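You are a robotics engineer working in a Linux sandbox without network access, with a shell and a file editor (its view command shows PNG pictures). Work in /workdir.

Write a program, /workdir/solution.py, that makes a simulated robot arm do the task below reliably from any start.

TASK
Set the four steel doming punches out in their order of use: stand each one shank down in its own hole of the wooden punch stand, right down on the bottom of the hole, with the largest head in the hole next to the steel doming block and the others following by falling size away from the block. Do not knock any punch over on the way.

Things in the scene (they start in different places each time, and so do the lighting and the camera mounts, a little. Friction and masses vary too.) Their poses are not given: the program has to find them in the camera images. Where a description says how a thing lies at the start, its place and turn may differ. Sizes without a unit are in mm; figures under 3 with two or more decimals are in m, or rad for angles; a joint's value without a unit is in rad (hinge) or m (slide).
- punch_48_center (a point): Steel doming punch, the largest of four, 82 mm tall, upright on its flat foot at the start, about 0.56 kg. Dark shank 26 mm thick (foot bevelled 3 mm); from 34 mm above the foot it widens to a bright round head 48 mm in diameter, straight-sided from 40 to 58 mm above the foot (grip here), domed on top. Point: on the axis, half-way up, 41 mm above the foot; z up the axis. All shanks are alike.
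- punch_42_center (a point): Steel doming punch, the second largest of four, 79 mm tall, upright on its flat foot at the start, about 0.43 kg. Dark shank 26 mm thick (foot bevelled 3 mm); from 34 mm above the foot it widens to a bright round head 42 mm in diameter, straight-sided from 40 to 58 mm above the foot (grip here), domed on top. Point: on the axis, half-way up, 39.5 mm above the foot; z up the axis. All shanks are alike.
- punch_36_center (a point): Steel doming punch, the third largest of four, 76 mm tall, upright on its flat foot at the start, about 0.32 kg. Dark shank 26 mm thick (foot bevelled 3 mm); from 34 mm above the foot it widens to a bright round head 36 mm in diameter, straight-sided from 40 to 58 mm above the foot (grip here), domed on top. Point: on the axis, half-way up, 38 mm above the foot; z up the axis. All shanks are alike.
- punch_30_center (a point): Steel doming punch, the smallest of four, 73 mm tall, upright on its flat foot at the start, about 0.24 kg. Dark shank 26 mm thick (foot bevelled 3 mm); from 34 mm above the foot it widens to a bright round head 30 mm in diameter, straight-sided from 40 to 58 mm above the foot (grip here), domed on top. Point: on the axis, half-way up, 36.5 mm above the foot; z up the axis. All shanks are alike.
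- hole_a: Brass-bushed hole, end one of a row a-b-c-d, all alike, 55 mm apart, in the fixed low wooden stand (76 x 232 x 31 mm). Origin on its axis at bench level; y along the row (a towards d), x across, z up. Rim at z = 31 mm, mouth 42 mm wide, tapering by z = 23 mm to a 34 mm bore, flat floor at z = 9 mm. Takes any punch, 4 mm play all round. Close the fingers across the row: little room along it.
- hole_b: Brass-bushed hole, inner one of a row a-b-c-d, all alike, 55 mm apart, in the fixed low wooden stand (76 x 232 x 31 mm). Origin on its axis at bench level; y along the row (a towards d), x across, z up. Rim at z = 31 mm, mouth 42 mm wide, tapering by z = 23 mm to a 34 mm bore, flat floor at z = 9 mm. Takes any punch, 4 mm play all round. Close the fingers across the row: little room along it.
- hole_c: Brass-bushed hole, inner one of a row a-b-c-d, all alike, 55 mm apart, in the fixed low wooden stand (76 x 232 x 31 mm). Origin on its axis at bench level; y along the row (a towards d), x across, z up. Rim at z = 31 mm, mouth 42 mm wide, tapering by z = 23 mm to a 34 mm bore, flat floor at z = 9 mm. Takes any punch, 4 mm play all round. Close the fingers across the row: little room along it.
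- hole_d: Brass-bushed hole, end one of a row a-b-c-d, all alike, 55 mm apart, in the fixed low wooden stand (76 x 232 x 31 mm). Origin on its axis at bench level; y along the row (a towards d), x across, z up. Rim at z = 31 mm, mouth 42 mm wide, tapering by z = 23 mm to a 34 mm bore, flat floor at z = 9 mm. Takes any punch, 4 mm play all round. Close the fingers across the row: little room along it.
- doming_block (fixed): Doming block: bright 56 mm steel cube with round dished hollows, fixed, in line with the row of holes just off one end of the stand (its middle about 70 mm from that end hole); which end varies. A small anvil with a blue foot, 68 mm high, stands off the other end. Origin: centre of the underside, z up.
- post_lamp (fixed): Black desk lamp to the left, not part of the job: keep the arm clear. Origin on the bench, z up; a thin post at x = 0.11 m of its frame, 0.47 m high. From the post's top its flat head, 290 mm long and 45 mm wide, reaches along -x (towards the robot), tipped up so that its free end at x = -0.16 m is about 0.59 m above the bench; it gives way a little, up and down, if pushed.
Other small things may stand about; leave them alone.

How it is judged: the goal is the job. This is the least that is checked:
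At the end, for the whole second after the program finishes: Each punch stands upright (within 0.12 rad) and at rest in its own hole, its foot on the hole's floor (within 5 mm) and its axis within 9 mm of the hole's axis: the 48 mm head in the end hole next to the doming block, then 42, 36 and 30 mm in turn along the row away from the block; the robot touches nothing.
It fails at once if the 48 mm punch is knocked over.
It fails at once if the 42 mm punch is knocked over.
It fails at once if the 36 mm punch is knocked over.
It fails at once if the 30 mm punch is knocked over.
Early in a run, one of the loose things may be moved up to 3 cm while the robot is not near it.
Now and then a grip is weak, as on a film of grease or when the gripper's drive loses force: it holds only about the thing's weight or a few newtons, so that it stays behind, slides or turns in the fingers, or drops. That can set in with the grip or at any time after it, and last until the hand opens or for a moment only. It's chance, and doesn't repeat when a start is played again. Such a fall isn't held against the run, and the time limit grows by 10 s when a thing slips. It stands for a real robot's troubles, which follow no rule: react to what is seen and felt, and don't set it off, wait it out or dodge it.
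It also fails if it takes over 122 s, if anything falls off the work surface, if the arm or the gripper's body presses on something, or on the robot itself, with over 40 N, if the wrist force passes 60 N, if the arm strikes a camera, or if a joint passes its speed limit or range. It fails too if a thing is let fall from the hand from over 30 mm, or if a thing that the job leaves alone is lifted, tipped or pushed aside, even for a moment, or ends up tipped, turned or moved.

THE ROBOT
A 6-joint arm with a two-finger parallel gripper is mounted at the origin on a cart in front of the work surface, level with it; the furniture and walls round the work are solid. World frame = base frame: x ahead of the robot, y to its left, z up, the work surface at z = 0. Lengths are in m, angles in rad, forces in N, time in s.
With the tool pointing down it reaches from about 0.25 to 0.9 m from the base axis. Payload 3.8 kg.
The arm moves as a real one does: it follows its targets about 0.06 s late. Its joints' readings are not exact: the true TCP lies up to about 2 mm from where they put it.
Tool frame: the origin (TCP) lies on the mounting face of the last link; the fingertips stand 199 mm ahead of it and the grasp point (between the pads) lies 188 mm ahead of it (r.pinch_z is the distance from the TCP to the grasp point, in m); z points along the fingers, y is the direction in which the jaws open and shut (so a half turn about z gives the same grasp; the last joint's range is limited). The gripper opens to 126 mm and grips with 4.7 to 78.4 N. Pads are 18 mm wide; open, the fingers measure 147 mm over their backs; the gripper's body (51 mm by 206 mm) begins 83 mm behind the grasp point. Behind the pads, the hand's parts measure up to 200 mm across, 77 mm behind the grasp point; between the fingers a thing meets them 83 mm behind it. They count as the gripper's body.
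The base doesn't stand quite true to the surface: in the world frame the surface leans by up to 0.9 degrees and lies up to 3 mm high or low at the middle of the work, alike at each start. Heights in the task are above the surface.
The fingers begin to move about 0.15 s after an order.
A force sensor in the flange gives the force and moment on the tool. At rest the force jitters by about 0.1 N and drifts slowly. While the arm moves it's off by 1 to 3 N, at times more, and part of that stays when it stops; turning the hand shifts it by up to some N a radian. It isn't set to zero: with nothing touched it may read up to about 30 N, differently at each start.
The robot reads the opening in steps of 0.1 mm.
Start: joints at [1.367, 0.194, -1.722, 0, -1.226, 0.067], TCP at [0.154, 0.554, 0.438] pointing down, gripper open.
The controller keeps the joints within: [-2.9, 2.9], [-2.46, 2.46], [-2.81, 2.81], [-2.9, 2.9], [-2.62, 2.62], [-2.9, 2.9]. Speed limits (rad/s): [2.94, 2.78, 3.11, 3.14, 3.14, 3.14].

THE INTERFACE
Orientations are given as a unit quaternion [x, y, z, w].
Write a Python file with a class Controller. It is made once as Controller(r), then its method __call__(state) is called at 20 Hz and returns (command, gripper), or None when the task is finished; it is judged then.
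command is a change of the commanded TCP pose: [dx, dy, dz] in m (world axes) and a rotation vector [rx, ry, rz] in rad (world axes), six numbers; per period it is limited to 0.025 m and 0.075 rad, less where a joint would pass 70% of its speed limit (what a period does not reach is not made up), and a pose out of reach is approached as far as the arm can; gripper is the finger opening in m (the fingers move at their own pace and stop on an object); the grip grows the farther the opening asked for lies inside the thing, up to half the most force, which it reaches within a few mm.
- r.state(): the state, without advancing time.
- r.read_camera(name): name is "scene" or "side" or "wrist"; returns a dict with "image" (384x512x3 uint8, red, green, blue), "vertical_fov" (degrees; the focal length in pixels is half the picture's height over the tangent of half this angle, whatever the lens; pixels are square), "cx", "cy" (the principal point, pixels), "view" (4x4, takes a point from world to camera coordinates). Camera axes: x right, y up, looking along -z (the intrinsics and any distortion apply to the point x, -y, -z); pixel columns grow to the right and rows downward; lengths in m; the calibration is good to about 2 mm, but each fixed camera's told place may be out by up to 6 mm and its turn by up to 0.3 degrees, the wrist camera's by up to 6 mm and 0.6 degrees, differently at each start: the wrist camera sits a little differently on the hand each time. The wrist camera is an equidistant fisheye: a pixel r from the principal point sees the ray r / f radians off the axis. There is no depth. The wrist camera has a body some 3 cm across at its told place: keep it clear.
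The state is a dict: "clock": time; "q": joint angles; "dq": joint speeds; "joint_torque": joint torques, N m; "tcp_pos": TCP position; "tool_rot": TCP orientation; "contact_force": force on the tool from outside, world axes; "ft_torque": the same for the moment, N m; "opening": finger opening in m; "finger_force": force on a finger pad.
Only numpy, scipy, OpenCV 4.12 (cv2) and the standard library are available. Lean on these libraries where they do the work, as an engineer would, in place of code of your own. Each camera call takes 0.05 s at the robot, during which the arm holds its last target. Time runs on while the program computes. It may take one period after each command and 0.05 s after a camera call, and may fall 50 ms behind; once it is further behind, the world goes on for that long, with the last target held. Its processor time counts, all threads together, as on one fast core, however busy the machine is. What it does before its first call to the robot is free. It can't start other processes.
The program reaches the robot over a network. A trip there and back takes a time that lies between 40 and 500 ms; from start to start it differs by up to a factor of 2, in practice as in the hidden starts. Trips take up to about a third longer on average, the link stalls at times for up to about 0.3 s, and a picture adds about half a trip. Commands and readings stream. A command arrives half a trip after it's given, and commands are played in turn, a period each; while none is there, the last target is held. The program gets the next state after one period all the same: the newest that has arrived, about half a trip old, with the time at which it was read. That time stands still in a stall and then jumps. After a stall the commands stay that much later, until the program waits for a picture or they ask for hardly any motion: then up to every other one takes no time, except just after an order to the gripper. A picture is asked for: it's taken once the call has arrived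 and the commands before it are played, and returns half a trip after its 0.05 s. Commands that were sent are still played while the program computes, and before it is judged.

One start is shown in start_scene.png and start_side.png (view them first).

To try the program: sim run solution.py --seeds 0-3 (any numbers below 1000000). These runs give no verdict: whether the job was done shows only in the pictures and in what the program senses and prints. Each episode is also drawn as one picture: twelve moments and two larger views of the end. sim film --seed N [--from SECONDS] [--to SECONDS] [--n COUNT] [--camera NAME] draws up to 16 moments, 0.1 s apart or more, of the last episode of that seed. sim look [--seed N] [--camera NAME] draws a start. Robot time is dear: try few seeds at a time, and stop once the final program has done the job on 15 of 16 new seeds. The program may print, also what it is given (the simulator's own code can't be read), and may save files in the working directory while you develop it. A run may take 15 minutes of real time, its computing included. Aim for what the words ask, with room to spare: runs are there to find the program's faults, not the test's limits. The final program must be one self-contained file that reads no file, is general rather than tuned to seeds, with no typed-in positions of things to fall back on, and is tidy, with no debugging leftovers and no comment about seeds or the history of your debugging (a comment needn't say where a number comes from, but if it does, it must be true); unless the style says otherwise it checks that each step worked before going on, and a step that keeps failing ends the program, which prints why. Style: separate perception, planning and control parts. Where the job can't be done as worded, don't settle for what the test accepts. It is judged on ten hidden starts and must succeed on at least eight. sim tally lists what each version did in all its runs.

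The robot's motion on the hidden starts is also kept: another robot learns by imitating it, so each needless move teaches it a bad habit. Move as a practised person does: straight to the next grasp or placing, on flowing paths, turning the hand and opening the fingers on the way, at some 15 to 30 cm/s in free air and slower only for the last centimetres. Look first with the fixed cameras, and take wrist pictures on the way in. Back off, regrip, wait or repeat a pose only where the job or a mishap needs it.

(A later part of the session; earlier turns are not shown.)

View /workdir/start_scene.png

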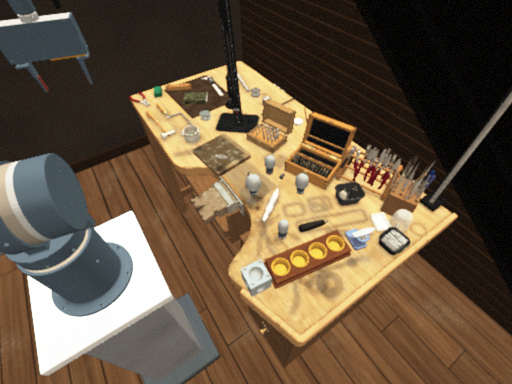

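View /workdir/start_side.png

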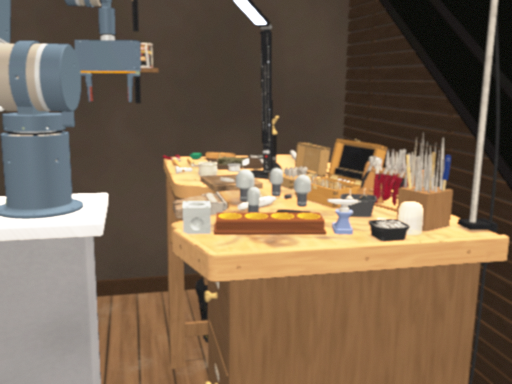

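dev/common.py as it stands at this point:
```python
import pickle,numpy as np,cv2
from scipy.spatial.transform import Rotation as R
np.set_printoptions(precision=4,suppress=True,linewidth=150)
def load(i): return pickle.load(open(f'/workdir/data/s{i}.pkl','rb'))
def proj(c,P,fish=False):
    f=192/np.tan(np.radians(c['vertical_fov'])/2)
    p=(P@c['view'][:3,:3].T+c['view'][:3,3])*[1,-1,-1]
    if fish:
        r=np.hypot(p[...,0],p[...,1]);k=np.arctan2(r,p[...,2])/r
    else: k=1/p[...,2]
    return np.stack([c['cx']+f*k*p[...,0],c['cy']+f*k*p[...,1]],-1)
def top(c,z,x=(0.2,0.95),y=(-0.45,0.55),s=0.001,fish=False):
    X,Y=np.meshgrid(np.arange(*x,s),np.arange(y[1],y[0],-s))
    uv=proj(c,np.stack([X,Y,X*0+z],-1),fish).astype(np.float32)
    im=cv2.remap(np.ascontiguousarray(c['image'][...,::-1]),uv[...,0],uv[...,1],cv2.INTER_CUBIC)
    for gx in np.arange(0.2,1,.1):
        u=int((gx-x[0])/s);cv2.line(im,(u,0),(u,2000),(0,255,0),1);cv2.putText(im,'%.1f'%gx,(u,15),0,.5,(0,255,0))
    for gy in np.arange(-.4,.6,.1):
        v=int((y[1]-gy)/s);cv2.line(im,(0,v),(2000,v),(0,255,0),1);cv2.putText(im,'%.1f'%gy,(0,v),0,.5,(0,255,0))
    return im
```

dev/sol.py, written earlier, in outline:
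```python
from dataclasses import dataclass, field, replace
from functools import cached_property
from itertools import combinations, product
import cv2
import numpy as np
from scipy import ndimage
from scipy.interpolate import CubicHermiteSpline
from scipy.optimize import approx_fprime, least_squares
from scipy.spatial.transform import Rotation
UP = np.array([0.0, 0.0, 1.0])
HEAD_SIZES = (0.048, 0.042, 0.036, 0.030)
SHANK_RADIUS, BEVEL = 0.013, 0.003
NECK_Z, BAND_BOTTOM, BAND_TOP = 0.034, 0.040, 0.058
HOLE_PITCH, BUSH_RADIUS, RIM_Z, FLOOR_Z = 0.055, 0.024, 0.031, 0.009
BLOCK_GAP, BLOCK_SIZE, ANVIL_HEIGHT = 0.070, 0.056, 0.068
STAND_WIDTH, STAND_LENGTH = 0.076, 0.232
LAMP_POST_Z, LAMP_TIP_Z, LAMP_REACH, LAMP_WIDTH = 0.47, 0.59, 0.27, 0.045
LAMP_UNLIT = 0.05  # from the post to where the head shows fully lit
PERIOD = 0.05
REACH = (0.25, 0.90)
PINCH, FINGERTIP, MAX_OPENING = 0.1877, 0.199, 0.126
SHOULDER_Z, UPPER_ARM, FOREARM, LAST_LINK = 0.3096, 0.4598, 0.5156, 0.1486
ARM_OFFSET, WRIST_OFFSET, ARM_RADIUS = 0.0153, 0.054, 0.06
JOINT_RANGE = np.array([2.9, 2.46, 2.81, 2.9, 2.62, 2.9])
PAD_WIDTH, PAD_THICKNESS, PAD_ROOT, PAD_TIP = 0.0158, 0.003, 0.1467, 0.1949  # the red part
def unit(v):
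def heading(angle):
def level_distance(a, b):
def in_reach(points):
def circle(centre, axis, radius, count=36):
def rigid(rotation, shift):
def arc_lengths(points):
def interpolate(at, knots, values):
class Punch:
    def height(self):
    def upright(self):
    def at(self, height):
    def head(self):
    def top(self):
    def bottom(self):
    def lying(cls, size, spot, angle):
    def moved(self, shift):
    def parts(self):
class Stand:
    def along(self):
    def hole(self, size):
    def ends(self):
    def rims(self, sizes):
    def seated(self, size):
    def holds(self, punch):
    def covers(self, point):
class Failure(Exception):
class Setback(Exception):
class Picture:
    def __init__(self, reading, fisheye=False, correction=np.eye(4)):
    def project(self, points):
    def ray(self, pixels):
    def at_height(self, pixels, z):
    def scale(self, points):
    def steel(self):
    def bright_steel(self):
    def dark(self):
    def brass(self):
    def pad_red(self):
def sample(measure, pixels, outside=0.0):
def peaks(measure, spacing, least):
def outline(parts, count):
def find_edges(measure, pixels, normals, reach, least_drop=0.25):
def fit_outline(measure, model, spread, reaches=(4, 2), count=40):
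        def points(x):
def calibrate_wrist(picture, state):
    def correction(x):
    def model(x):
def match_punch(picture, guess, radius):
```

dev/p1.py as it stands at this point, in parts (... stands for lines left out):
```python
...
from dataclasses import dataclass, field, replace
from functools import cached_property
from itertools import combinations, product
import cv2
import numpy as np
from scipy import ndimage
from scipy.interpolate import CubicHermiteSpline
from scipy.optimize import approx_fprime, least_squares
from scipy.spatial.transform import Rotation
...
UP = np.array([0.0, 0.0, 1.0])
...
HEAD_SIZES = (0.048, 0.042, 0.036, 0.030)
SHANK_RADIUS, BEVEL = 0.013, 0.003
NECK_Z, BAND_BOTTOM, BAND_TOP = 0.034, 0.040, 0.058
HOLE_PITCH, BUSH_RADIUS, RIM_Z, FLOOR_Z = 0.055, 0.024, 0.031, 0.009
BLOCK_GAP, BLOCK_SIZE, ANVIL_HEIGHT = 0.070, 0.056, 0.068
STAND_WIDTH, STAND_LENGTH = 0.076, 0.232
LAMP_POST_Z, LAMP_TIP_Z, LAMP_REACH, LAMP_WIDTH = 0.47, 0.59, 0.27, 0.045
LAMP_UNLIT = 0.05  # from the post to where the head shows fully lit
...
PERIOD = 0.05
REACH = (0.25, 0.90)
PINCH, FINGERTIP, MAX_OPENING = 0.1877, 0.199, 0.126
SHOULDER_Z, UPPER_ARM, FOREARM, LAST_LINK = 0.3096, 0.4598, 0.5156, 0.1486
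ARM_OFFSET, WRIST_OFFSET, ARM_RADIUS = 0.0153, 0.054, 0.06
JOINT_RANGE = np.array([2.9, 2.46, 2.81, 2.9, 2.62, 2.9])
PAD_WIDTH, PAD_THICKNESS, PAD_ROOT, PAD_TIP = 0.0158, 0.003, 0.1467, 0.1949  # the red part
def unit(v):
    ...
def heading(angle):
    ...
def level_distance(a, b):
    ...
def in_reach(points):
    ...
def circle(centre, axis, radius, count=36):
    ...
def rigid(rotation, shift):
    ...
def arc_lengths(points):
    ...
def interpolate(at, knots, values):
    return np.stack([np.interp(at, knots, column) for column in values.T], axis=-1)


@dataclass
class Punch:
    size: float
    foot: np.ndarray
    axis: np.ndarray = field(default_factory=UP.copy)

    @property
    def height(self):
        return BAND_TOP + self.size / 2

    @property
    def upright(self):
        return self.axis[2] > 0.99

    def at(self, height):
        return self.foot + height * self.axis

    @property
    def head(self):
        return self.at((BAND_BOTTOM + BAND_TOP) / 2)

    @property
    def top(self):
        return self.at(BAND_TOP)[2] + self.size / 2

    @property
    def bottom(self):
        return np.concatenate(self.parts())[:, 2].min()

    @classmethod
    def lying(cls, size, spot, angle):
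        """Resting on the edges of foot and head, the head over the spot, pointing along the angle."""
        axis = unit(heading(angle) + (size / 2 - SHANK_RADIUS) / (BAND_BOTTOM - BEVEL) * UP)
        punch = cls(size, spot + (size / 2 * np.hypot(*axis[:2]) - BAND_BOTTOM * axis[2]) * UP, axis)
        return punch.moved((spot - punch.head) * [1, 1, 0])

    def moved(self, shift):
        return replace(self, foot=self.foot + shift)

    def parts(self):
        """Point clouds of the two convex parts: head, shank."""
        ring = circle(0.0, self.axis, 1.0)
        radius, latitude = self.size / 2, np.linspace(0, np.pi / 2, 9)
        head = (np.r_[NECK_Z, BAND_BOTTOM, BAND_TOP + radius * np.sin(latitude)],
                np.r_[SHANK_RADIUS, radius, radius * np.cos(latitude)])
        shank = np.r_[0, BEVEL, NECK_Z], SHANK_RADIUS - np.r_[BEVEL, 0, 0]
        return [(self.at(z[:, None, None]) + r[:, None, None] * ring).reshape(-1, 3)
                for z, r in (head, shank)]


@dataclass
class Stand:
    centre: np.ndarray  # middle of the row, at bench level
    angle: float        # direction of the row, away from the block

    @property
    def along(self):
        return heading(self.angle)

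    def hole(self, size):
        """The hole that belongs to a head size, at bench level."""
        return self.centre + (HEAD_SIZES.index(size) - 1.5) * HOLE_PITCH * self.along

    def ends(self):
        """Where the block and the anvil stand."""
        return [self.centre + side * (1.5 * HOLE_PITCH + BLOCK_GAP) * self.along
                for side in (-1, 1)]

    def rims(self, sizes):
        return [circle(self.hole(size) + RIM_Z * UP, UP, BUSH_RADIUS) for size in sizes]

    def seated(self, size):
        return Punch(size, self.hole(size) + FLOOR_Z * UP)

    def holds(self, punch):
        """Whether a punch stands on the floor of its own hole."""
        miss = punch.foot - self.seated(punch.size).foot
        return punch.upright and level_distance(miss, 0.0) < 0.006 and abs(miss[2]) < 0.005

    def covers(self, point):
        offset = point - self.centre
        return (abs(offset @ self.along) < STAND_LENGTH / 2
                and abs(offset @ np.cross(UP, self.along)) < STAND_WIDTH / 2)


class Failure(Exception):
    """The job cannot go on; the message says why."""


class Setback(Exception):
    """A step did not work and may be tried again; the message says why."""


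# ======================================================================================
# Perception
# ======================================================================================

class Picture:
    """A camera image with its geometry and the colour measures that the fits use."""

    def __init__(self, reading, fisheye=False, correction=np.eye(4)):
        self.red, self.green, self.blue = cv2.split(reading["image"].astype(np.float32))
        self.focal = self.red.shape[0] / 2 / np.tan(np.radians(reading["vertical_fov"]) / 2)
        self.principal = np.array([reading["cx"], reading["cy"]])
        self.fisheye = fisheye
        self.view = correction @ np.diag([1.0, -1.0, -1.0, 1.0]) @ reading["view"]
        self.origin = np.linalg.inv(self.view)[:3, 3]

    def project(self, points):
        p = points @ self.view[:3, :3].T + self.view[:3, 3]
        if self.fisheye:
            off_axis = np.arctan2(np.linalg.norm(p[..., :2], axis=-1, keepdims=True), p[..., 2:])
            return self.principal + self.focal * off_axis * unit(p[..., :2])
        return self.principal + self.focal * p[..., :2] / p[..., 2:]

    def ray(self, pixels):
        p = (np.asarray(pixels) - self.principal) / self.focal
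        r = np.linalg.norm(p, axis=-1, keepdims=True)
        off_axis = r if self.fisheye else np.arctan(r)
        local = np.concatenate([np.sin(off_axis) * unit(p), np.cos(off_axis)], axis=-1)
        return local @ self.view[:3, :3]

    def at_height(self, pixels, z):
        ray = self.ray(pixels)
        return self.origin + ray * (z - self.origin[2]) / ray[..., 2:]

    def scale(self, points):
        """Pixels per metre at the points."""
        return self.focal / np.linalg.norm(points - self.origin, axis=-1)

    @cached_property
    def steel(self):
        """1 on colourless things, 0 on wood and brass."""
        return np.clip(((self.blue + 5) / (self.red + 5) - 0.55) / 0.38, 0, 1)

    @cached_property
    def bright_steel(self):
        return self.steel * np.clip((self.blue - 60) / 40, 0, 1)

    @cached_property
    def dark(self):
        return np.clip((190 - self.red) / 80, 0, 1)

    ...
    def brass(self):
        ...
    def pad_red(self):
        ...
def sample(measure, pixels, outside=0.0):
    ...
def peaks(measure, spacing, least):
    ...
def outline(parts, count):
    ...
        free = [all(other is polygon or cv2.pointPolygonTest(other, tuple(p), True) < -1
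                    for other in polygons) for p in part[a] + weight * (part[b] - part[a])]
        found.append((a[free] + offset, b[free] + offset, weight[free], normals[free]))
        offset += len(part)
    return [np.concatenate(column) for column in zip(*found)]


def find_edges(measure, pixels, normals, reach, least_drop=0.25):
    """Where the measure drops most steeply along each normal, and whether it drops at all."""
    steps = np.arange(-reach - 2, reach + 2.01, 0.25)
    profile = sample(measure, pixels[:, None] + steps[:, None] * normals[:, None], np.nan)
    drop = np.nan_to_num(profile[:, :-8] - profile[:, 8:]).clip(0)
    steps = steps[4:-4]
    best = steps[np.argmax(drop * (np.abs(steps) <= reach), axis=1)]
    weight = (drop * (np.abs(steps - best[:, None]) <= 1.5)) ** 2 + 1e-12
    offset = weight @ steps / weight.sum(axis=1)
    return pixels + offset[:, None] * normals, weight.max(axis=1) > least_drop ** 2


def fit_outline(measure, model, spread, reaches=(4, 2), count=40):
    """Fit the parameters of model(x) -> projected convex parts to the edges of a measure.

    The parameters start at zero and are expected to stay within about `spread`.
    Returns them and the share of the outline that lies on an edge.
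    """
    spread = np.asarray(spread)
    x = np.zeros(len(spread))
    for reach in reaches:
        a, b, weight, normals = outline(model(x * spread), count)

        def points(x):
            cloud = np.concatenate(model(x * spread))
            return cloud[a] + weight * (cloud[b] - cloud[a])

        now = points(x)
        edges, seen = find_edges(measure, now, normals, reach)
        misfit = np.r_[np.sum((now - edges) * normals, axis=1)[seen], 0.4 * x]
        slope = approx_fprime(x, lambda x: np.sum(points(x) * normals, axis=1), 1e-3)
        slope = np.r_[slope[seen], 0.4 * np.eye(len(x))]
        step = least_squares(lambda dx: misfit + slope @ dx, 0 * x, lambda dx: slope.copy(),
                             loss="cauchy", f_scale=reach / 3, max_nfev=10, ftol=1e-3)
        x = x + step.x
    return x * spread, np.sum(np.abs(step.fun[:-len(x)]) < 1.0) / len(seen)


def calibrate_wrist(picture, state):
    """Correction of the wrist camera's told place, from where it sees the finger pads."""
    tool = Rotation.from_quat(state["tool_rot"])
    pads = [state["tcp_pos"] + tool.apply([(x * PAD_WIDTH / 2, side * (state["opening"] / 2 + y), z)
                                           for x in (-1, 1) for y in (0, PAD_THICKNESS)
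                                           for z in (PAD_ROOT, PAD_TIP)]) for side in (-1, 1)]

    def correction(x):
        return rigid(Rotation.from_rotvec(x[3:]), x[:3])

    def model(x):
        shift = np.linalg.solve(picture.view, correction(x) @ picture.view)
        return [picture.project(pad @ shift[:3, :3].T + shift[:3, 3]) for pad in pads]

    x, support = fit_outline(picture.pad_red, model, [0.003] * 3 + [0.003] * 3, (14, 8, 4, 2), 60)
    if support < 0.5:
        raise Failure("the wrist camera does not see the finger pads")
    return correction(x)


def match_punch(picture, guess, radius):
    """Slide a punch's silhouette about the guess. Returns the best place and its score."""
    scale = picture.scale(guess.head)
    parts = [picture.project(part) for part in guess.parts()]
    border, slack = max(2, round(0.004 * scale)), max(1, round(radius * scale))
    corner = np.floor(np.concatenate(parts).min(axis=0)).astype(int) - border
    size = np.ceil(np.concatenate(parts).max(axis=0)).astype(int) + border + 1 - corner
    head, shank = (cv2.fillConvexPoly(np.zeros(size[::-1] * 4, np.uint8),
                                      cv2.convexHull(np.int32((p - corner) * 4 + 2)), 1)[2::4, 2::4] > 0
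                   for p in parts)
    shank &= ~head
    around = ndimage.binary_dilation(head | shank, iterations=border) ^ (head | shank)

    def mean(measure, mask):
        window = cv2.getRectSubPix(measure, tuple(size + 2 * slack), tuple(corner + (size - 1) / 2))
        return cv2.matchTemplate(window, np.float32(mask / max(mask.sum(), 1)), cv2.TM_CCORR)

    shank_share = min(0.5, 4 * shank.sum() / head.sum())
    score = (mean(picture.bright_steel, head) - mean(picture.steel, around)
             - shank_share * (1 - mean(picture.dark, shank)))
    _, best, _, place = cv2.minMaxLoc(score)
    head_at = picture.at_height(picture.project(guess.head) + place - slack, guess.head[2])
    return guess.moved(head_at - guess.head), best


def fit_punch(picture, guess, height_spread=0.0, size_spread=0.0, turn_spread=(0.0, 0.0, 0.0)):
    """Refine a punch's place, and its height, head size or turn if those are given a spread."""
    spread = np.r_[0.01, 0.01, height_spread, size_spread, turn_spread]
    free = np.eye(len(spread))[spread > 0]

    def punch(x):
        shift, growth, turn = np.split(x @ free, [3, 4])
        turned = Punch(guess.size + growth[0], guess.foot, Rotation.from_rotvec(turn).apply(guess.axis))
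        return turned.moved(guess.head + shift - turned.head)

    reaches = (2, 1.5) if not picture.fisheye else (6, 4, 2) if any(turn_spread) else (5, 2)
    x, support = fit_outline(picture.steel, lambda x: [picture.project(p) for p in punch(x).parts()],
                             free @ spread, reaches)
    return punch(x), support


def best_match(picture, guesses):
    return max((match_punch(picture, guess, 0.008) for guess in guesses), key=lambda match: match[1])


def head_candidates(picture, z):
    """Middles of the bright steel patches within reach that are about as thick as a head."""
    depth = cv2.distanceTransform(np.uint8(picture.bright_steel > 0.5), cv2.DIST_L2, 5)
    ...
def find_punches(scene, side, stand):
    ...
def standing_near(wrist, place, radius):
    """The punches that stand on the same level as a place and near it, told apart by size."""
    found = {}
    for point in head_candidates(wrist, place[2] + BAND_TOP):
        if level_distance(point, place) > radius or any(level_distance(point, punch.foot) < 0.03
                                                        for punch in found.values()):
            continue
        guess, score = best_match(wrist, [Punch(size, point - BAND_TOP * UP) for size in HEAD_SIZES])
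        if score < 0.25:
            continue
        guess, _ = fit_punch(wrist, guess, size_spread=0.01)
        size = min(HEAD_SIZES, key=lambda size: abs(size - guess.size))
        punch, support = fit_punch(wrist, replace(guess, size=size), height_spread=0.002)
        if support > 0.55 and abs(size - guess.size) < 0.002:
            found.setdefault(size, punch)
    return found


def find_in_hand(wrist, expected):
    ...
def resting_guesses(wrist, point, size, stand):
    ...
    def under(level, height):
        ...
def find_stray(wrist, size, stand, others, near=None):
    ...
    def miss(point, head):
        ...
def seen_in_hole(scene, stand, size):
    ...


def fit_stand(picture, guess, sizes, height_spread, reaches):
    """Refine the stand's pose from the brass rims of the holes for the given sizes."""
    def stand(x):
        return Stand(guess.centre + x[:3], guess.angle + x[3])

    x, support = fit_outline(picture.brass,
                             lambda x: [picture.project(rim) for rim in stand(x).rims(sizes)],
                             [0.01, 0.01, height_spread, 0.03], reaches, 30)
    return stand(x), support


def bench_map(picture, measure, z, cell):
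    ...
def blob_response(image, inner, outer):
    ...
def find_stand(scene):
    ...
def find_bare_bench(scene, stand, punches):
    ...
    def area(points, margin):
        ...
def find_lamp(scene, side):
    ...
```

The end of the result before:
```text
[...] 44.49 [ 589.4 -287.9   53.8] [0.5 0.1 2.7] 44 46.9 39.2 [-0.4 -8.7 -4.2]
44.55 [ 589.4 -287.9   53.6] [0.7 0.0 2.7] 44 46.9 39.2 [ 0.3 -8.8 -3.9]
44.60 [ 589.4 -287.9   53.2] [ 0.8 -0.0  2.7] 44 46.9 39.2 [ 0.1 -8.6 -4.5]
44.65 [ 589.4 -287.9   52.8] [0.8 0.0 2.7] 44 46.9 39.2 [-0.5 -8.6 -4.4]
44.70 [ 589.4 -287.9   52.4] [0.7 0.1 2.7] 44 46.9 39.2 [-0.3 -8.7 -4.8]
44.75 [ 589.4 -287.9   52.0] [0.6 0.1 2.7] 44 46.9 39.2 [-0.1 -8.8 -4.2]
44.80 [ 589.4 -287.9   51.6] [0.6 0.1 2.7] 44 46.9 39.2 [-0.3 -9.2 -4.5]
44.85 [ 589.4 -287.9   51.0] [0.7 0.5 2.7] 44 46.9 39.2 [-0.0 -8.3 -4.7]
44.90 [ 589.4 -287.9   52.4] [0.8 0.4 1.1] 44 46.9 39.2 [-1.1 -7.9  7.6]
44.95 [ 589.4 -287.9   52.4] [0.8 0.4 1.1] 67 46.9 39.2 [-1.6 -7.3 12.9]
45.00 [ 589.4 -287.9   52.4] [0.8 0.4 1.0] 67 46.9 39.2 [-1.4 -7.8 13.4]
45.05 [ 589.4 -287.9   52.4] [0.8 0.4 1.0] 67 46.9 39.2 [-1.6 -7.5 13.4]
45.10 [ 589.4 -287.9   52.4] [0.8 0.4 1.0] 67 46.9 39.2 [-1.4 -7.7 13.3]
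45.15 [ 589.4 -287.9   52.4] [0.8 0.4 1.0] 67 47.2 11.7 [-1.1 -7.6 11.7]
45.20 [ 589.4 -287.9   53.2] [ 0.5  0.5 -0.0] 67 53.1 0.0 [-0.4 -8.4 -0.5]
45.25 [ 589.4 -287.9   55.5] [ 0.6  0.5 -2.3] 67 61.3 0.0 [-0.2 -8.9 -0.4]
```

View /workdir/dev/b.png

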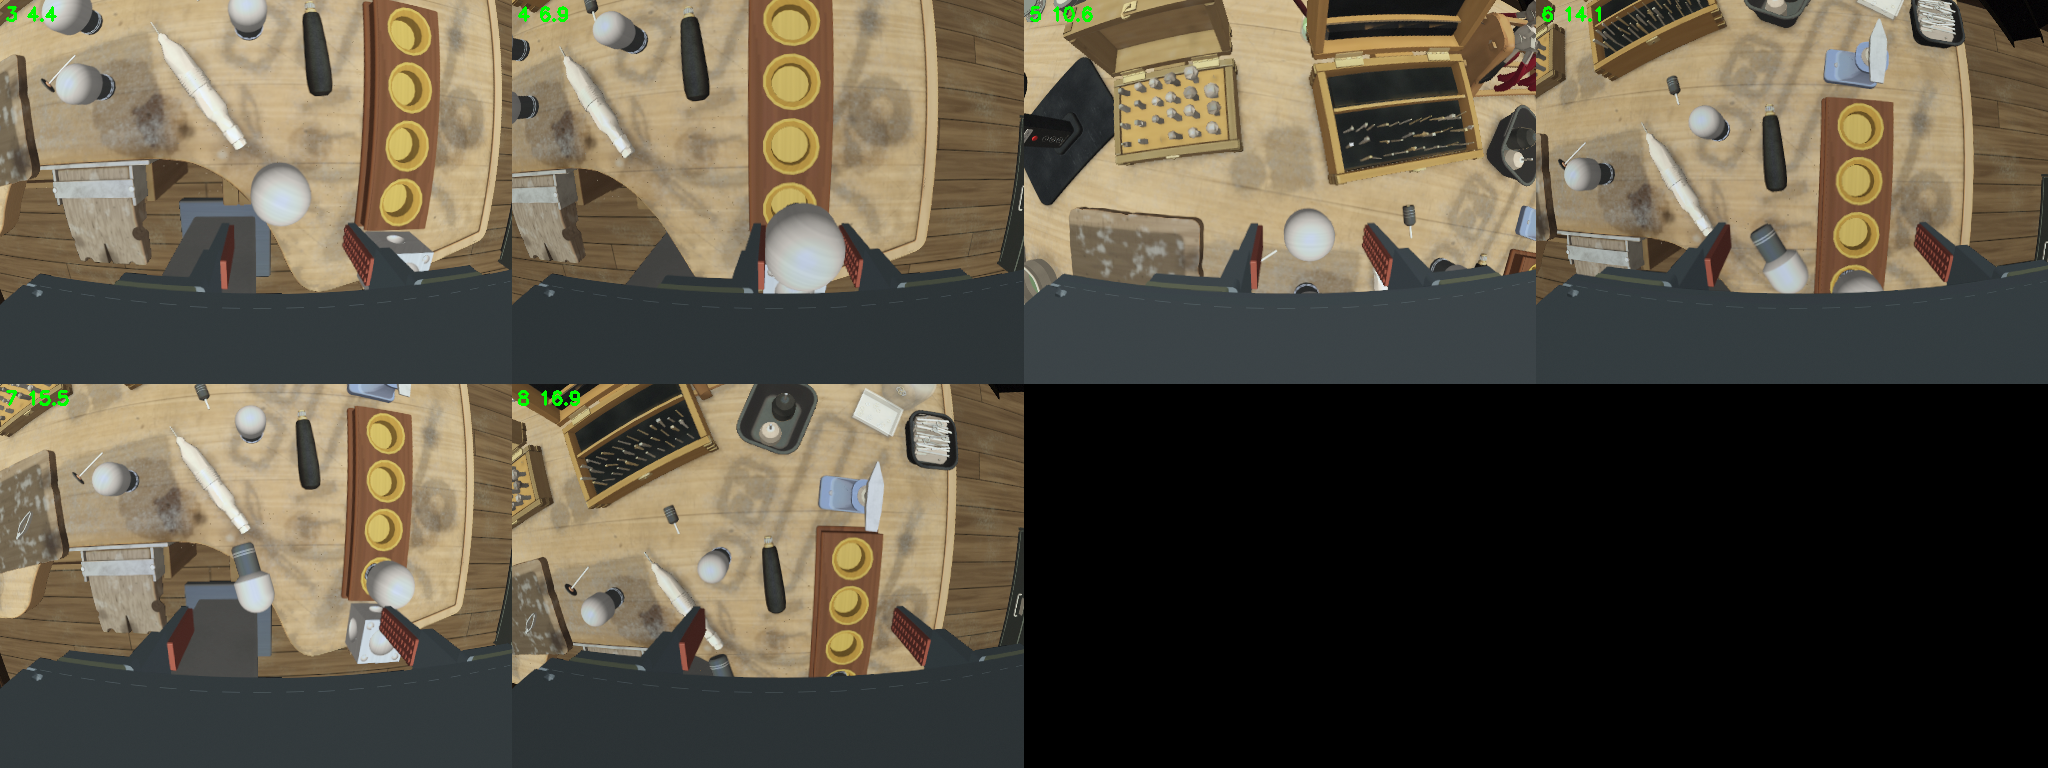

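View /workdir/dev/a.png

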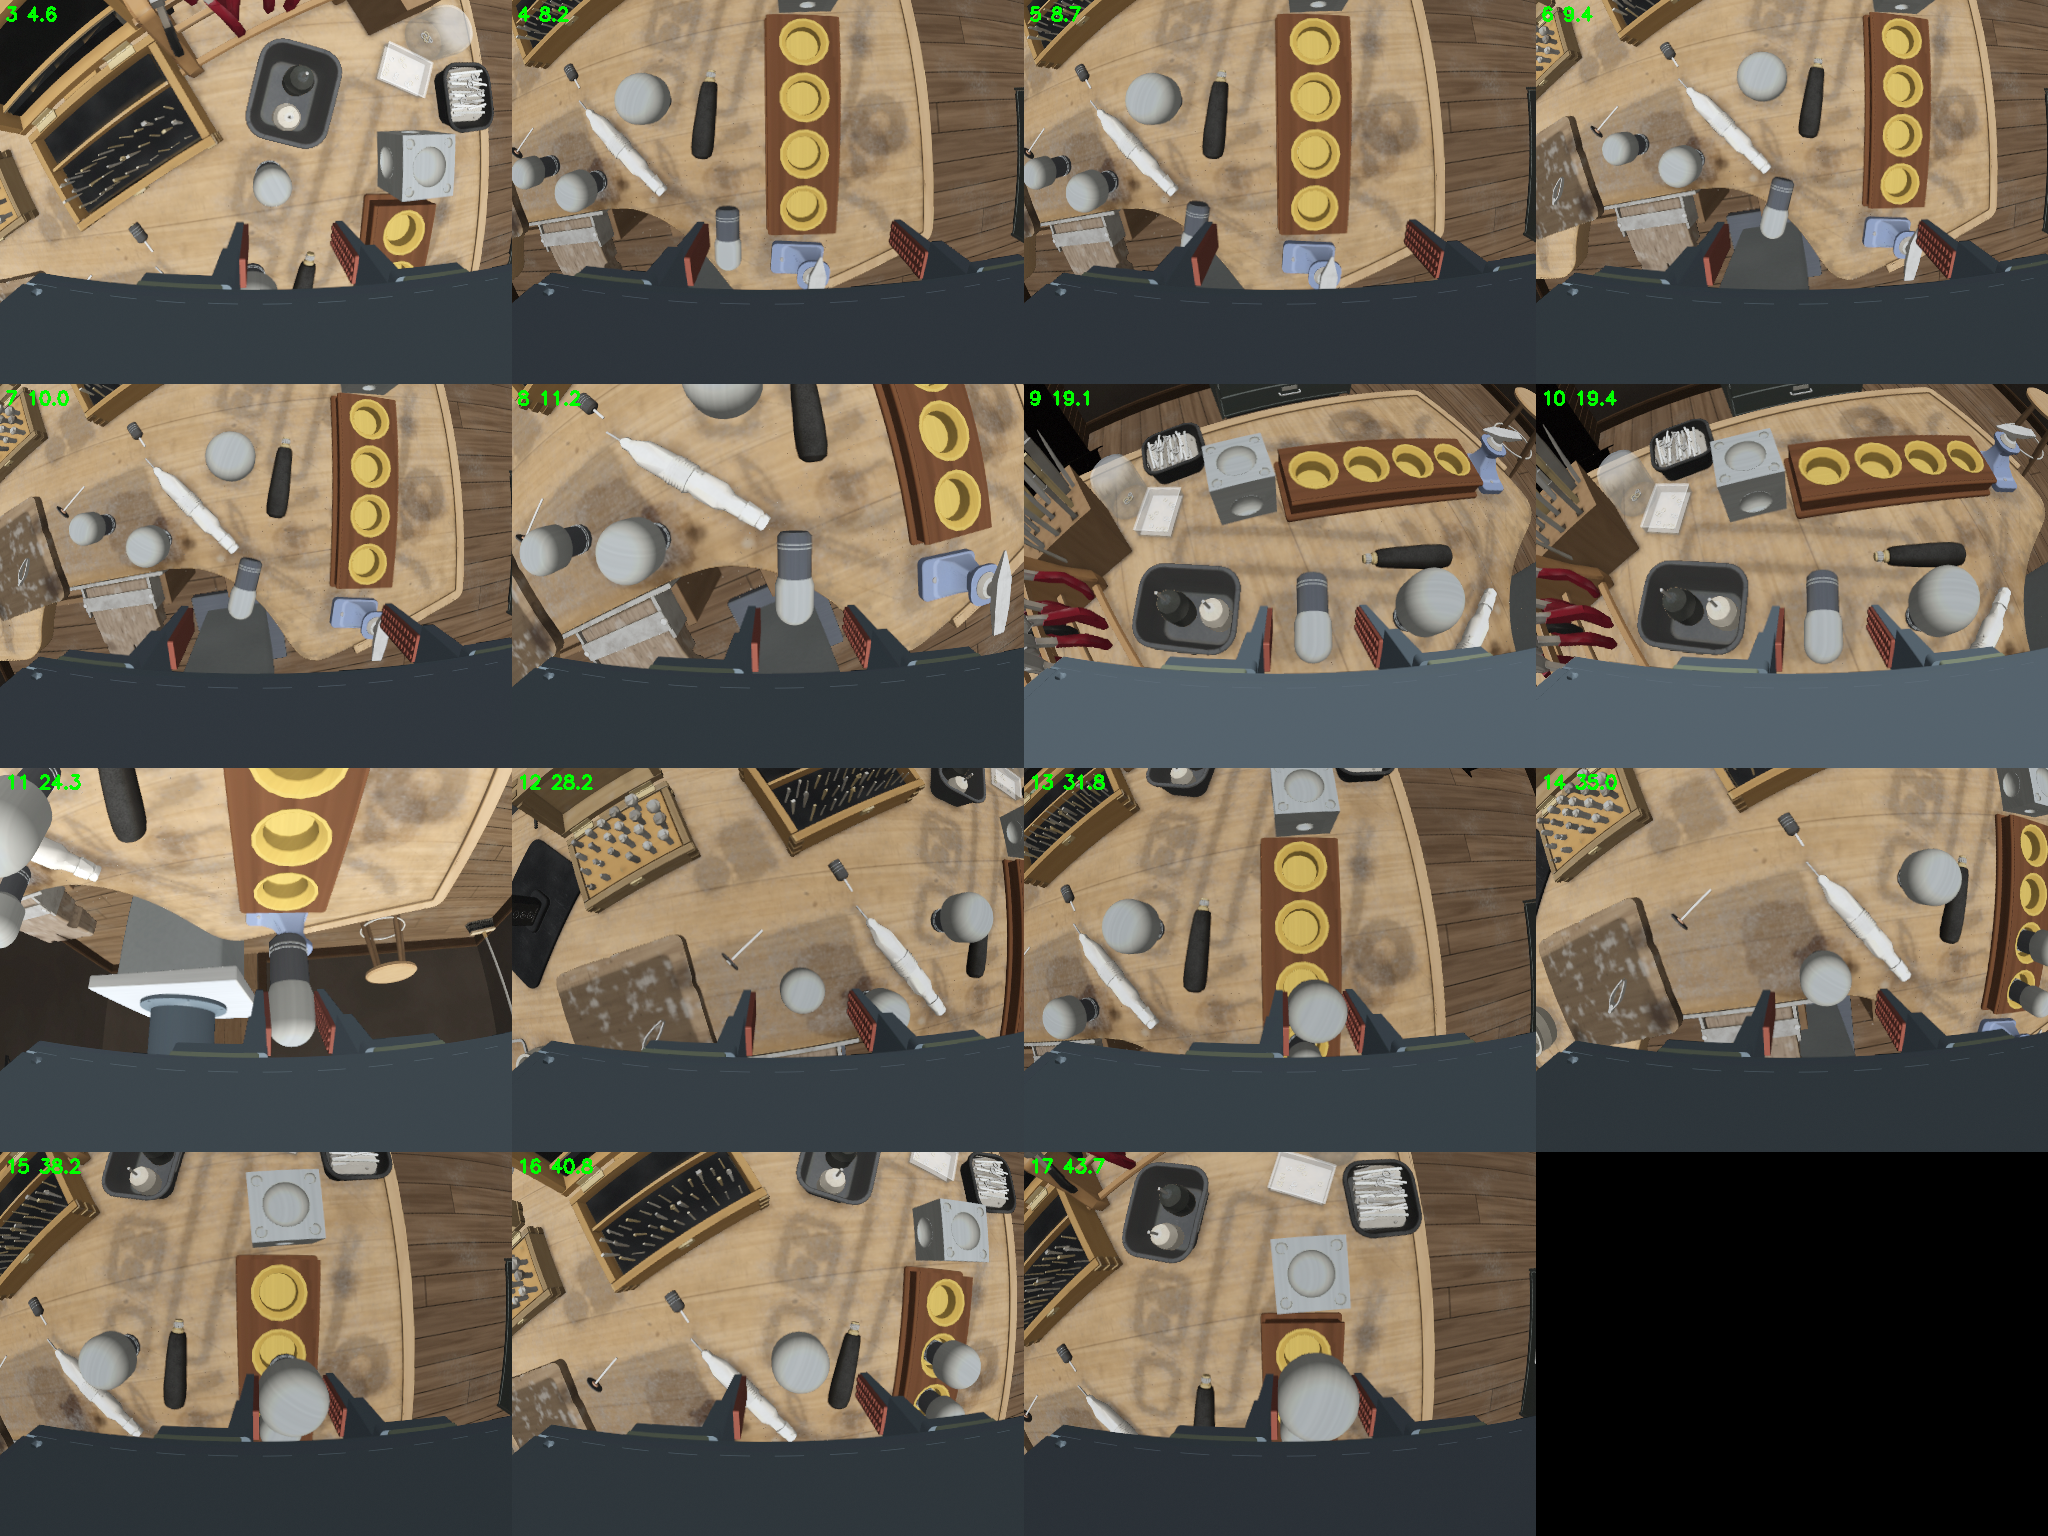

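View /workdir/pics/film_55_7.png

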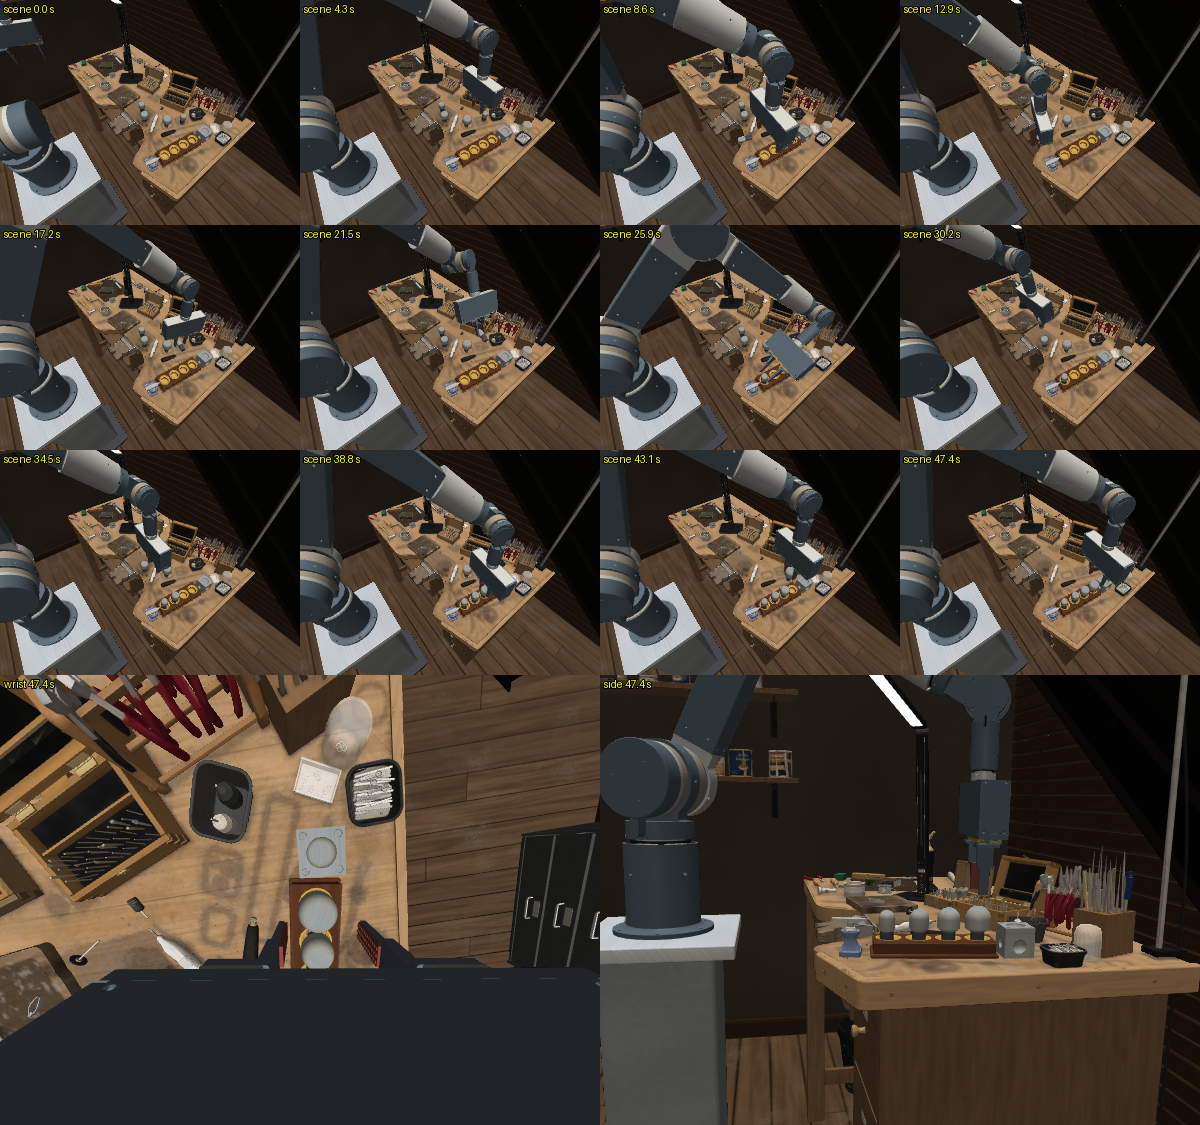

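```bash
cd /workdir; cat > dev/t9.py <<'E'
from common import *
import sol,time
from sol import *
_,pics=pickle.load(open('data/d8.pkl','rb'))
w=Picture(pics[2],True);C=calibrate_wrist(w,pics[2]['state']);sc=Picture(pics[0]);st=find_stand(sc);P=find_punches(sc,Picture(pics[1]),st)
fp=sol.fit_punch
def f(w,g,*a,**k):
    p,s=fp(w,g,*a,**k);print('  ',g.head,g.axis.round(2),'->',p.head,p.axis.round(2),round(s,2),round(p.bottom,4),round(match_punch(w,g,0)[1],2),round(match_punch(w,p,0)[1],2));return p,s
sol.fit_punch=f
ims=[]
for k in(6,7):
    w=Picture(pics[k],True,C);print(np.array(head_candidates(w,.04))[:,:2].round(3).tolist());print(find_stray(w,.042,st,[P[.03],P[.036],st.seated(.048)]));ims+=[w.steel,w.bright_steel]
cv2.imwrite('dev/a.png',np.uint8(np.hstack(ims)*255))
E
python3 dev/t9.py
```

View /workdir/dev/a.png

```text
[[0.429, -0.201], [0.528, 0.037], [0.635, -0.254], [0.648, -0.286], [0.578, -0.12], [0.722, -0.308], [0.426, 0.034], [0.718, -0.363], [0.418, -0.272], [0.522, -0.089], [0.51, -0.096], [0.501, -0.102], [0.464, -0.179], [0.544, -0.072], [0.709, -0.186], [0.692, -0.358], [0.692, -0.374], [0.455, -0.184], [0.433, -0.012]]
   [ 0.4269 -0.2058  0.0224] [0.   0.98 0.21] -> [ 0.4278 -0.2068  0.0259] [0.17 0.96 0.2 ] 0.21 0.0035 0.41 0.33
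   [ 0.6319 -0.2556  0.0224] [0.98 0.   0.21] -> [ 0.6496 -0.2632 -0.0219] [ 0.98 -0.02  0.2 ] 0.24 -0.0443 0.29 0.33
   [ 0.4363 -0.2007  0.049 ] [0. 0. 1.] -> [ 0.4228 -0.2015  0.0166] [0. 0. 1.] 0.55 -0.0324 0.28 0.29
   [ 0.6352 -0.2798  0.049 ] [0. 0. 1.] -> [ 0.643  -0.2827  0.0297] [0. 0. 1.] 0.36 -0.0193 0.27 0.25
   [ 0.6436 -0.285   0.0224] [ 0.85 -0.49  0.21] -> [ 0.6587 -0.2957 -0.0065] [ 0.94 -0.26  0.23] 0.3 -0.0297 0.26 0.23
   [ 0.622  -0.2533  0.049 ] [0. 0. 1.] -> [ 0.626  -0.2566  0.0428] [0. 0. 1.] 0.24 -0.0062 0.26 0.25
   [0.4266 0.0601 0.0224] [-0.   -0.98  0.21] -> [0.4374 0.0483 0.0328] [-0.16 -0.98  0.08] 0.29 0.0111 0.25 0.28
   [0.4331 0.0016 0.0224] [0.   0.98 0.21] -> [ 0.427   0.03   -0.0167] [-0.13  0.97  0.21] 0.25 -0.0391 0.21 0.26
None
[[0.405, -0.279], [0.402, -0.124], [0.33, -0.259], [0.53, 0.032], [0.631, -0.265], [0.361, -0.251], [0.58, -0.125], [0.368, 0.006], [0.514, -0.083], [0.525, -0.077], [0.542, -0.064], [0.499, -0.096], [0.441, -0.115], [0.43, -0.116], [0.612, -0.157], [0.483, -0.01], [0.399, -0.057], [0.478, -0.029], [0.637, -0.296]]
   [ 0.3122 -0.2684  0.0224] [ 0.49 -0.85  0.21] -> [ 0.3177 -0.2651  0.0249] [-0.04 -0.98  0.21] 0.19 0.0025 0.44 0.26
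   [ 0.3568 -0.2616  0.0224] [0.49 0.85 0.21] -> [ 0.342  -0.2771 -0.0142] [0.42 0.88 0.23] 0.2 -0.0376 0.34 0.41
   [ 0.4021 -0.1192  0.0224] [-0.49 -0.85  0.21] -> [ 0.4006 -0.1211  0.0221] [-0.83 -0.52  0.19] 0.25 -0.0003 0.27 0.26
   [ 0.3703 -0.2436  0.049 ] [0. 0. 1.] -> [ 0.3582 -0.2526  0.0247] [0. 0. 1.] 0.19 -0.0243 0.21 0.21
   [ 0.4062 -0.1256  0.049 ] [0. 0. 1.] -> [ 0.4036 -0.1238  0.049 ] [0. 0. 1.] 0.32 -0.0 0.21 0.2
   [ 0.626  -0.2663  0.0224] [ 0.85 -0.49  0.21] -> [ 0.6257 -0.2655  0.0218] [ 0.86 -0.47  0.21] 0.08 -0.0006 0.2 0.2
   [ 0.4272 -0.1153  0.0224] [-0.   -0.98  0.21] -> [ 0.4306 -0.1179  0.034 ] [ 0.25 -0.94  0.23] 0.13 0.0109 0.2 0.12
   [ 0.5094 -0.0884  0.049 ] [0. 0. 1.] -> [ 0.5073 -0.0857  0.0489] [0. 0. 1.] 0.05 -0.0001 0.18 0.18
None
```

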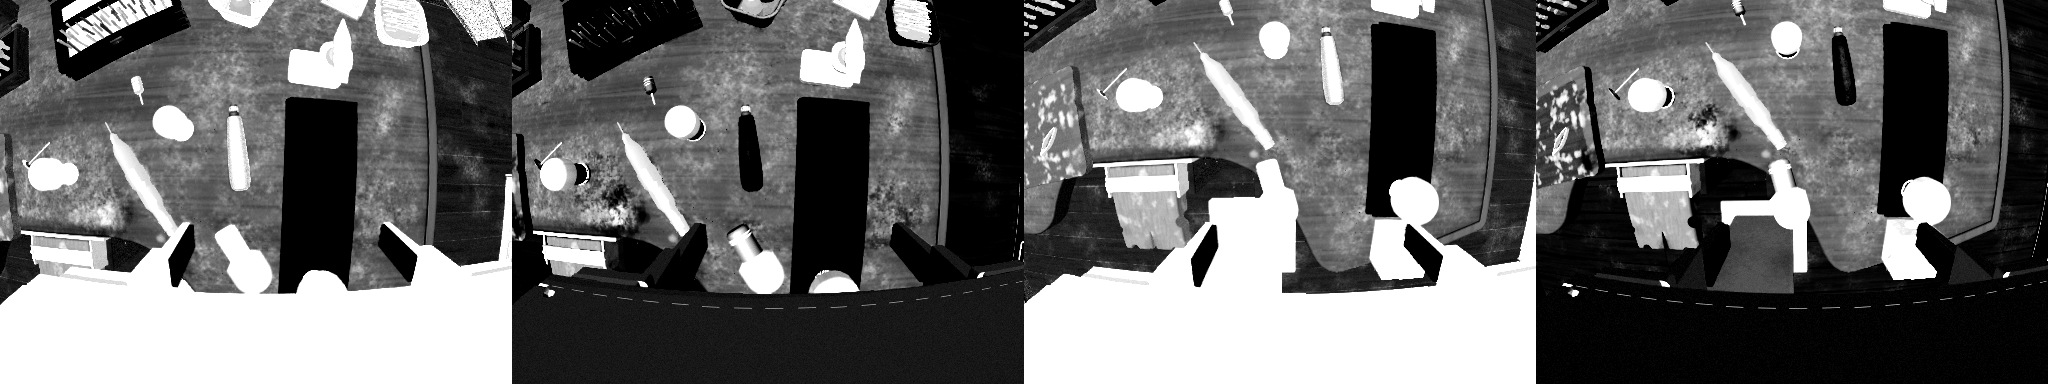

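```bash
cd /workdir; cat > dev/t10.py <<'E'
from common import *
import sol,glob,sys
from sol import *
rows=[];inh=[]
for f in sorted(glob.glob('data/r[0-9]*.pkl')):
    log,pics=pickle.load(open(f,'rb'));w=Picture(pics[2],True);C=calibrate_wrist(w,pics[2]['state']);M=C@w.view@tool_frame(pics[2]['state'])
    for k,p in enumerate(pics[3:],3):
        if p['name']!='wrist':continue
        w=Picture(p,True,C);h=pose_of(np.linalg.solve(w.view,M));o=p['state']['opening']
        if p['state']['finger_force']>30:
            sz=min(HEAD_SIZES,key=lambda s:abs(s-o));e=Punch(sz,h[:3]-GRIP_Z*UP);r=find_in_hand(w,e)
            if abs(h[4])<.5: inh.append([sz*1e3,*((r.foot-e.foot)*1e3 if r else [99]*3)])
            continue
        sz=min(HEAD_SIZES,key=lambda s:abs(s+.024-o))
        if abs(sz+.024-o)>.001 or not .098<h[2]<.135: continue
        r=standing_near(w,h[:3]*[1,1,0],.11).get(sz)
        if r is None: print('MISS',f,k);continue
        q,s=fit_punch(w,replace(r,foot=r.foot*[1,1,0]),size_spread=.01);rows.append([int(f[6:-4]),k,*r.foot*1e3,(q.size-sz)*1e3,s,match_punch(w,r,0)[1]])
rows=np.array(rows);print(len(rows),rows[:,4:].mean(0),rows[:,4:].std(0),np.abs(rows[:,5]).max());print(rows[np.argsort(rows[:,6])[:4]]);print(rows[np.argsort(rows[:,7])[:4]])
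inh=np.array(inh)
for s in(30,36,42,48): a=inh[abs(inh[:,0]-s)<1];print(s,a.mean(0),a.std(0))
for f,ks,sz in(('d8',(6,7),.042),('d7',(4,6,8,9),.03),('d5',(10,12),.036)):
    _,pics=pickle.load(open(f'data/{f}.pkl','rb'));C=calibrate_wrist(Picture(pics[2],True),pics[2]['state']);sc=Picture(pics[0]);st=find_stand(sc);P=find_punches(sc,Picture(pics[1]),st)
    for k in ks: print(f,k,find_stray(Picture(pics[k],True,C),sz,st,[q for s,p in P.items() if s!=sz for q in(p,st.seated(s))]))
E
python3 dev/t10.py | head -14
python3 - <<'E'
def rep(s,a,b):
    assert a in s,a
    return s.replace(a,b)
s=open('dev/p1.py').read()
s=rep(s,'''        return np.clip(((self.blue + 5) / (self.red + 5) - 0.55) / 0.38, 0, 1)
''','''        tint = (self.blue + 5) / (self.red + 5)
        wood = np.median(np.r_[tint[(self.red > 140) & (tint < 0.8)][::20], 0.55]).clip(0.55, 0.7)
        return np.float32(np.clip((tint - wood) / (0.8 - 0.76 * wood), 0, 1))
''')
s=rep(s,'''    def dark(self):
        return np.clip((190 - self.red) / 80, 0, 1)
''','''    def dark_steel(self):
        return np.minimum(2 * self.steel, 1) * np.clip((190 - self.red) / 80, 0, 1)

    @cached_property
    def punch_edges(self):
        """Measures that drop at a punch's outline; close by, brightness parts it from grey things."""
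        return [self.steel, self.blue / 160] if self.fisheye else [self.steel]
''')
s=rep(s,"picture.dark,","picture.dark_steel,")
s=rep(s,'''def find_edges(measure, pixels, normals, reach, least_drop=0.25):
    """Where the measure drops most steeply along each normal, and whether it drops at all."""''','''def find_edges(measures, pixels, normals, reach, least_drop=0.25):
    """Where the measures drop most steeply along each normal, and whether they drop at all."""''')
s=rep(s,'''    profile = sample(measure, pixels[:, None] + steps[:, None] * normals[:, None], np.nan)
    drop = np.nan_to_num(profile[:, :-8] - profile[:, 8:]).clip(0)
''','''    profiles = [sample(measure, pixels[:, None] + steps[:, None] * normals[:, None], np.nan)
                for measure in measures]
    drop = sum(np.nan_to_num(profile[:, :-8] - profile[:, 8:]).clip(0) for profile in profiles)
''')
s=rep(s,"def fit_outline(measure,","def fit_outline(measures,");s=rep(s,"edges of a measure.","edges in a picture.");s=rep(s,"find_edges(measure, now","find_edges(measures, now")
s=rep(s,"fit_outline(picture.pad_red, model, [0.003] * 3 + [0.003] * 3,","fit_outline([picture.pad_red], model, [0.003] * 6,");s=rep(s,"fit_outline(picture.brass,","fit_outline([picture.brass],")
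s=rep(s,"fit_outline(picture.steel, lambda","fit_outline(picture.punch_edges,\n                             lambda")
s=rep(s,'''    found = {}
    for point in head_candidates(wrist, place[2] + BAND_TOP):
''','''    found = {}
    likeliest, _ = best_match(wrist, [Punch(size, place) for size in HEAD_SIZES], 0.04)
    for point in [likeliest.at(BAND_TOP), *head_candidates(wrist, place[2] + BAND_TOP)]:
''')
s=rep(s,'''def best_match(picture, guesses):
    return max((match_punch(picture, guess, 0.008)''','''def best_match(picture, guesses, radius=0.008):
    return max((match_punch(picture, guess, radius)''')
s=rep(s,"        if score < 0.25:\n","        if score < 0.18:\n")
open('dev/p1.py','w').write(s)
E
cat dev/p1.py dev/p2.py dev/p3.py > dev/sol.py; echo AFTER; python3 dev/t10.py;  python3 dev/t3.py | tail -12
```

```text
39 [0.988  0.1943 0.9436 0.5376] [1.328  0.2695 0.0984 0.1191] 0.8051987103439782
[[  2.       8.     482.5038 -10.0199   2.4918   0.5853   0.5946   0.4126]
 [  7.      14.     489.4603 -30.8615   2.2033   0.4681   0.6944   0.424 ]
 [  9.       5.     489.8221  31.3655   3.4759   0.8052   0.7179   0.3657]
 [  0.       5.     487.3092  -4.9905   3.2505   0.6094   0.7907   0.4893]]
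[[   5.       15.      499.9031   29.736     3.0315    0.4219    0.8409    0.3185]
 [   9.       18.      634.5065 -158.5494    0.3668    0.0519    0.9778    0.3458]
 [   4.        5.      624.7856 -181.0582   -0.1826   -0.0609    0.9524    0.3573]
 [   9.        5.      489.8221   31.3655    3.4759    0.8052    0.7179    0.3657]]
30 [30.     -1.1773 -0.4182 -2.4649] [0.     0.4652 0.1545 1.2072]
36 [36.     -0.7791 -0.3645 -1.0633] [0.     0.7671 0.1472 1.6623]
42 [42.     -1.2178 -0.2504 -1.5481] [0.     0.4108 0.1837 2.3804]
48 [48.     -0.6225 -0.1265 -0.5598] [0.     0.412  0.1164 1.0351]
d8 6 None
AFTER
39 [-0.4936 -0.1125  0.9786  0.7577] [1.2196 0.2561 0.0353 0.1025] 0.5232276106906103
[[   2.        8.      481.9072  -10.154     0.48      0.1646    0.8378    0.5489]
 [  10.       11.      485.8953   -7.8162    2.1426    0.4899    0.9       0.5965]
 [   5.        3.      401.3066 -165.1163   -1.0222   -0.2433    0.925     0.6509]
 [  10.        3.      543.198  -179.57     -1.1418   -0.1999    0.9348    0.7964]]
[[  2.       8.     481.9072 -10.154    0.48     0.1646   0.8378   0.5489]
 [  5.      15.     499.2127  29.5768   0.666   -0.0536   0.9773   0.571 ]
 [  7.      14.     488.8409 -30.9475   0.0103   0.0002   0.9429   0.5955]
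 [ 10.      11.     485.8953  -7.8162   2.1426   0.4899   0.9      0.5965]]
30 [30.     -1.5638 -0.4703 -3.3326] [0.     0.5821 0.1763 1.118 ]
36 [36.     -1.1507 -0.4243 -1.8766] [0.     0.7487 0.1738 1.6764]
42 [42.     -1.5889 -0.3107 -2.2956] [0.     0.5062 0.2468 2.3847]
48 [48.     -0.8832 -0.1536 -1.1372] [0.     0.4875 0.1251 1.1921]
d8 6 Punch(size=np.float64(0.042), foot=array([ 0.467 , -0.17  ,  0.0061]), axis=array([-0.8128, -0.5475,  0.1988]))
d8 7 Punch(size=np.float64(0.042), foot=array([ 0.4451, -0.1101,  0.0052]), axis=array([-0.9251, -0.2633,  0.2735]))
d7 4 None
d7 6 Punch(size=np.float64(0.03), foot=array([ 0.4481, -0.1318,  0.0065]), axis=array([-0.9175,  0.3877,  0.0884]))
d7 8 Punch(size=np.float64(0.03), foot=array([ 0.4494, -0.133 ,  0.0096]), axis=array([-0.9167,  0.3876,  0.0967]))
d7 9 Punch(size=np.float64(0.03), foot=array([ 0.6298, -0.1926,  0.0114]), axis=array([0.3391, 0.9405, 0.0204]))
d5 10 Punch(size=np.float64(0.036), foot=array([ 0.5827, -0.0959,  0.0101]), axis=array([-0.1735, -0.9794,  0.1034]))
d5 12 Punch(size=np.float64(0.036), foot=array([ 0.5819, -0.0968,  0.0093]), axis=array([-0.1691, -0.9792,  0.1119]))
 [16.      0.1645 -0.3326 29.3263  0.3313  0.4706  0.119   1.    ]
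 [32.      0.1701 -0.2162 29.4522  0.3302  0.439  -0.2033  1.    ]]
[[16.      0.6248  0.0935 45.9647  0.4053  0.76    0.2404  1.    ]
 [ 3.      0.5522  0.0669 26.6143  0.3763  0.8182  0.4375  1.    ]
 [ 7.      0.5237  0.0414 34.0761  0.4361  0.7708  0.1394  1.    ]
 [31.      0.5843 -0.1838 28.3739  0.3542  0.9773  0.4863  0.9912]
 [25.      0.5966  0.0833 39.5821  0.4689  0.8039 -0.0117  1.    ]] [1.2853 1.2854 1.3215 1.3385 1.3709]
[[38.      0.1635 -0.1979 33.5634  0.3766  0.4474 -0.2055  1.    ]
 [38.      0.1649 -0.3169 29.9664  0.3556  0.4545  0.0528  1.    ]
 [ 2.      0.1635 -0.2098 27.5124  0.3569  0.45   -0.1214  1.    ]
 [36.      0.1607 -0.218  32.5116  0.3702  0.4211 -0.0942  1.    ]
 [21.      0.1644 -0.1982 26.7282  0.3562  0.439  -0.0792  1.    ]] [1.1003 1.0829 1.0819 1.0808 1.0757]
```

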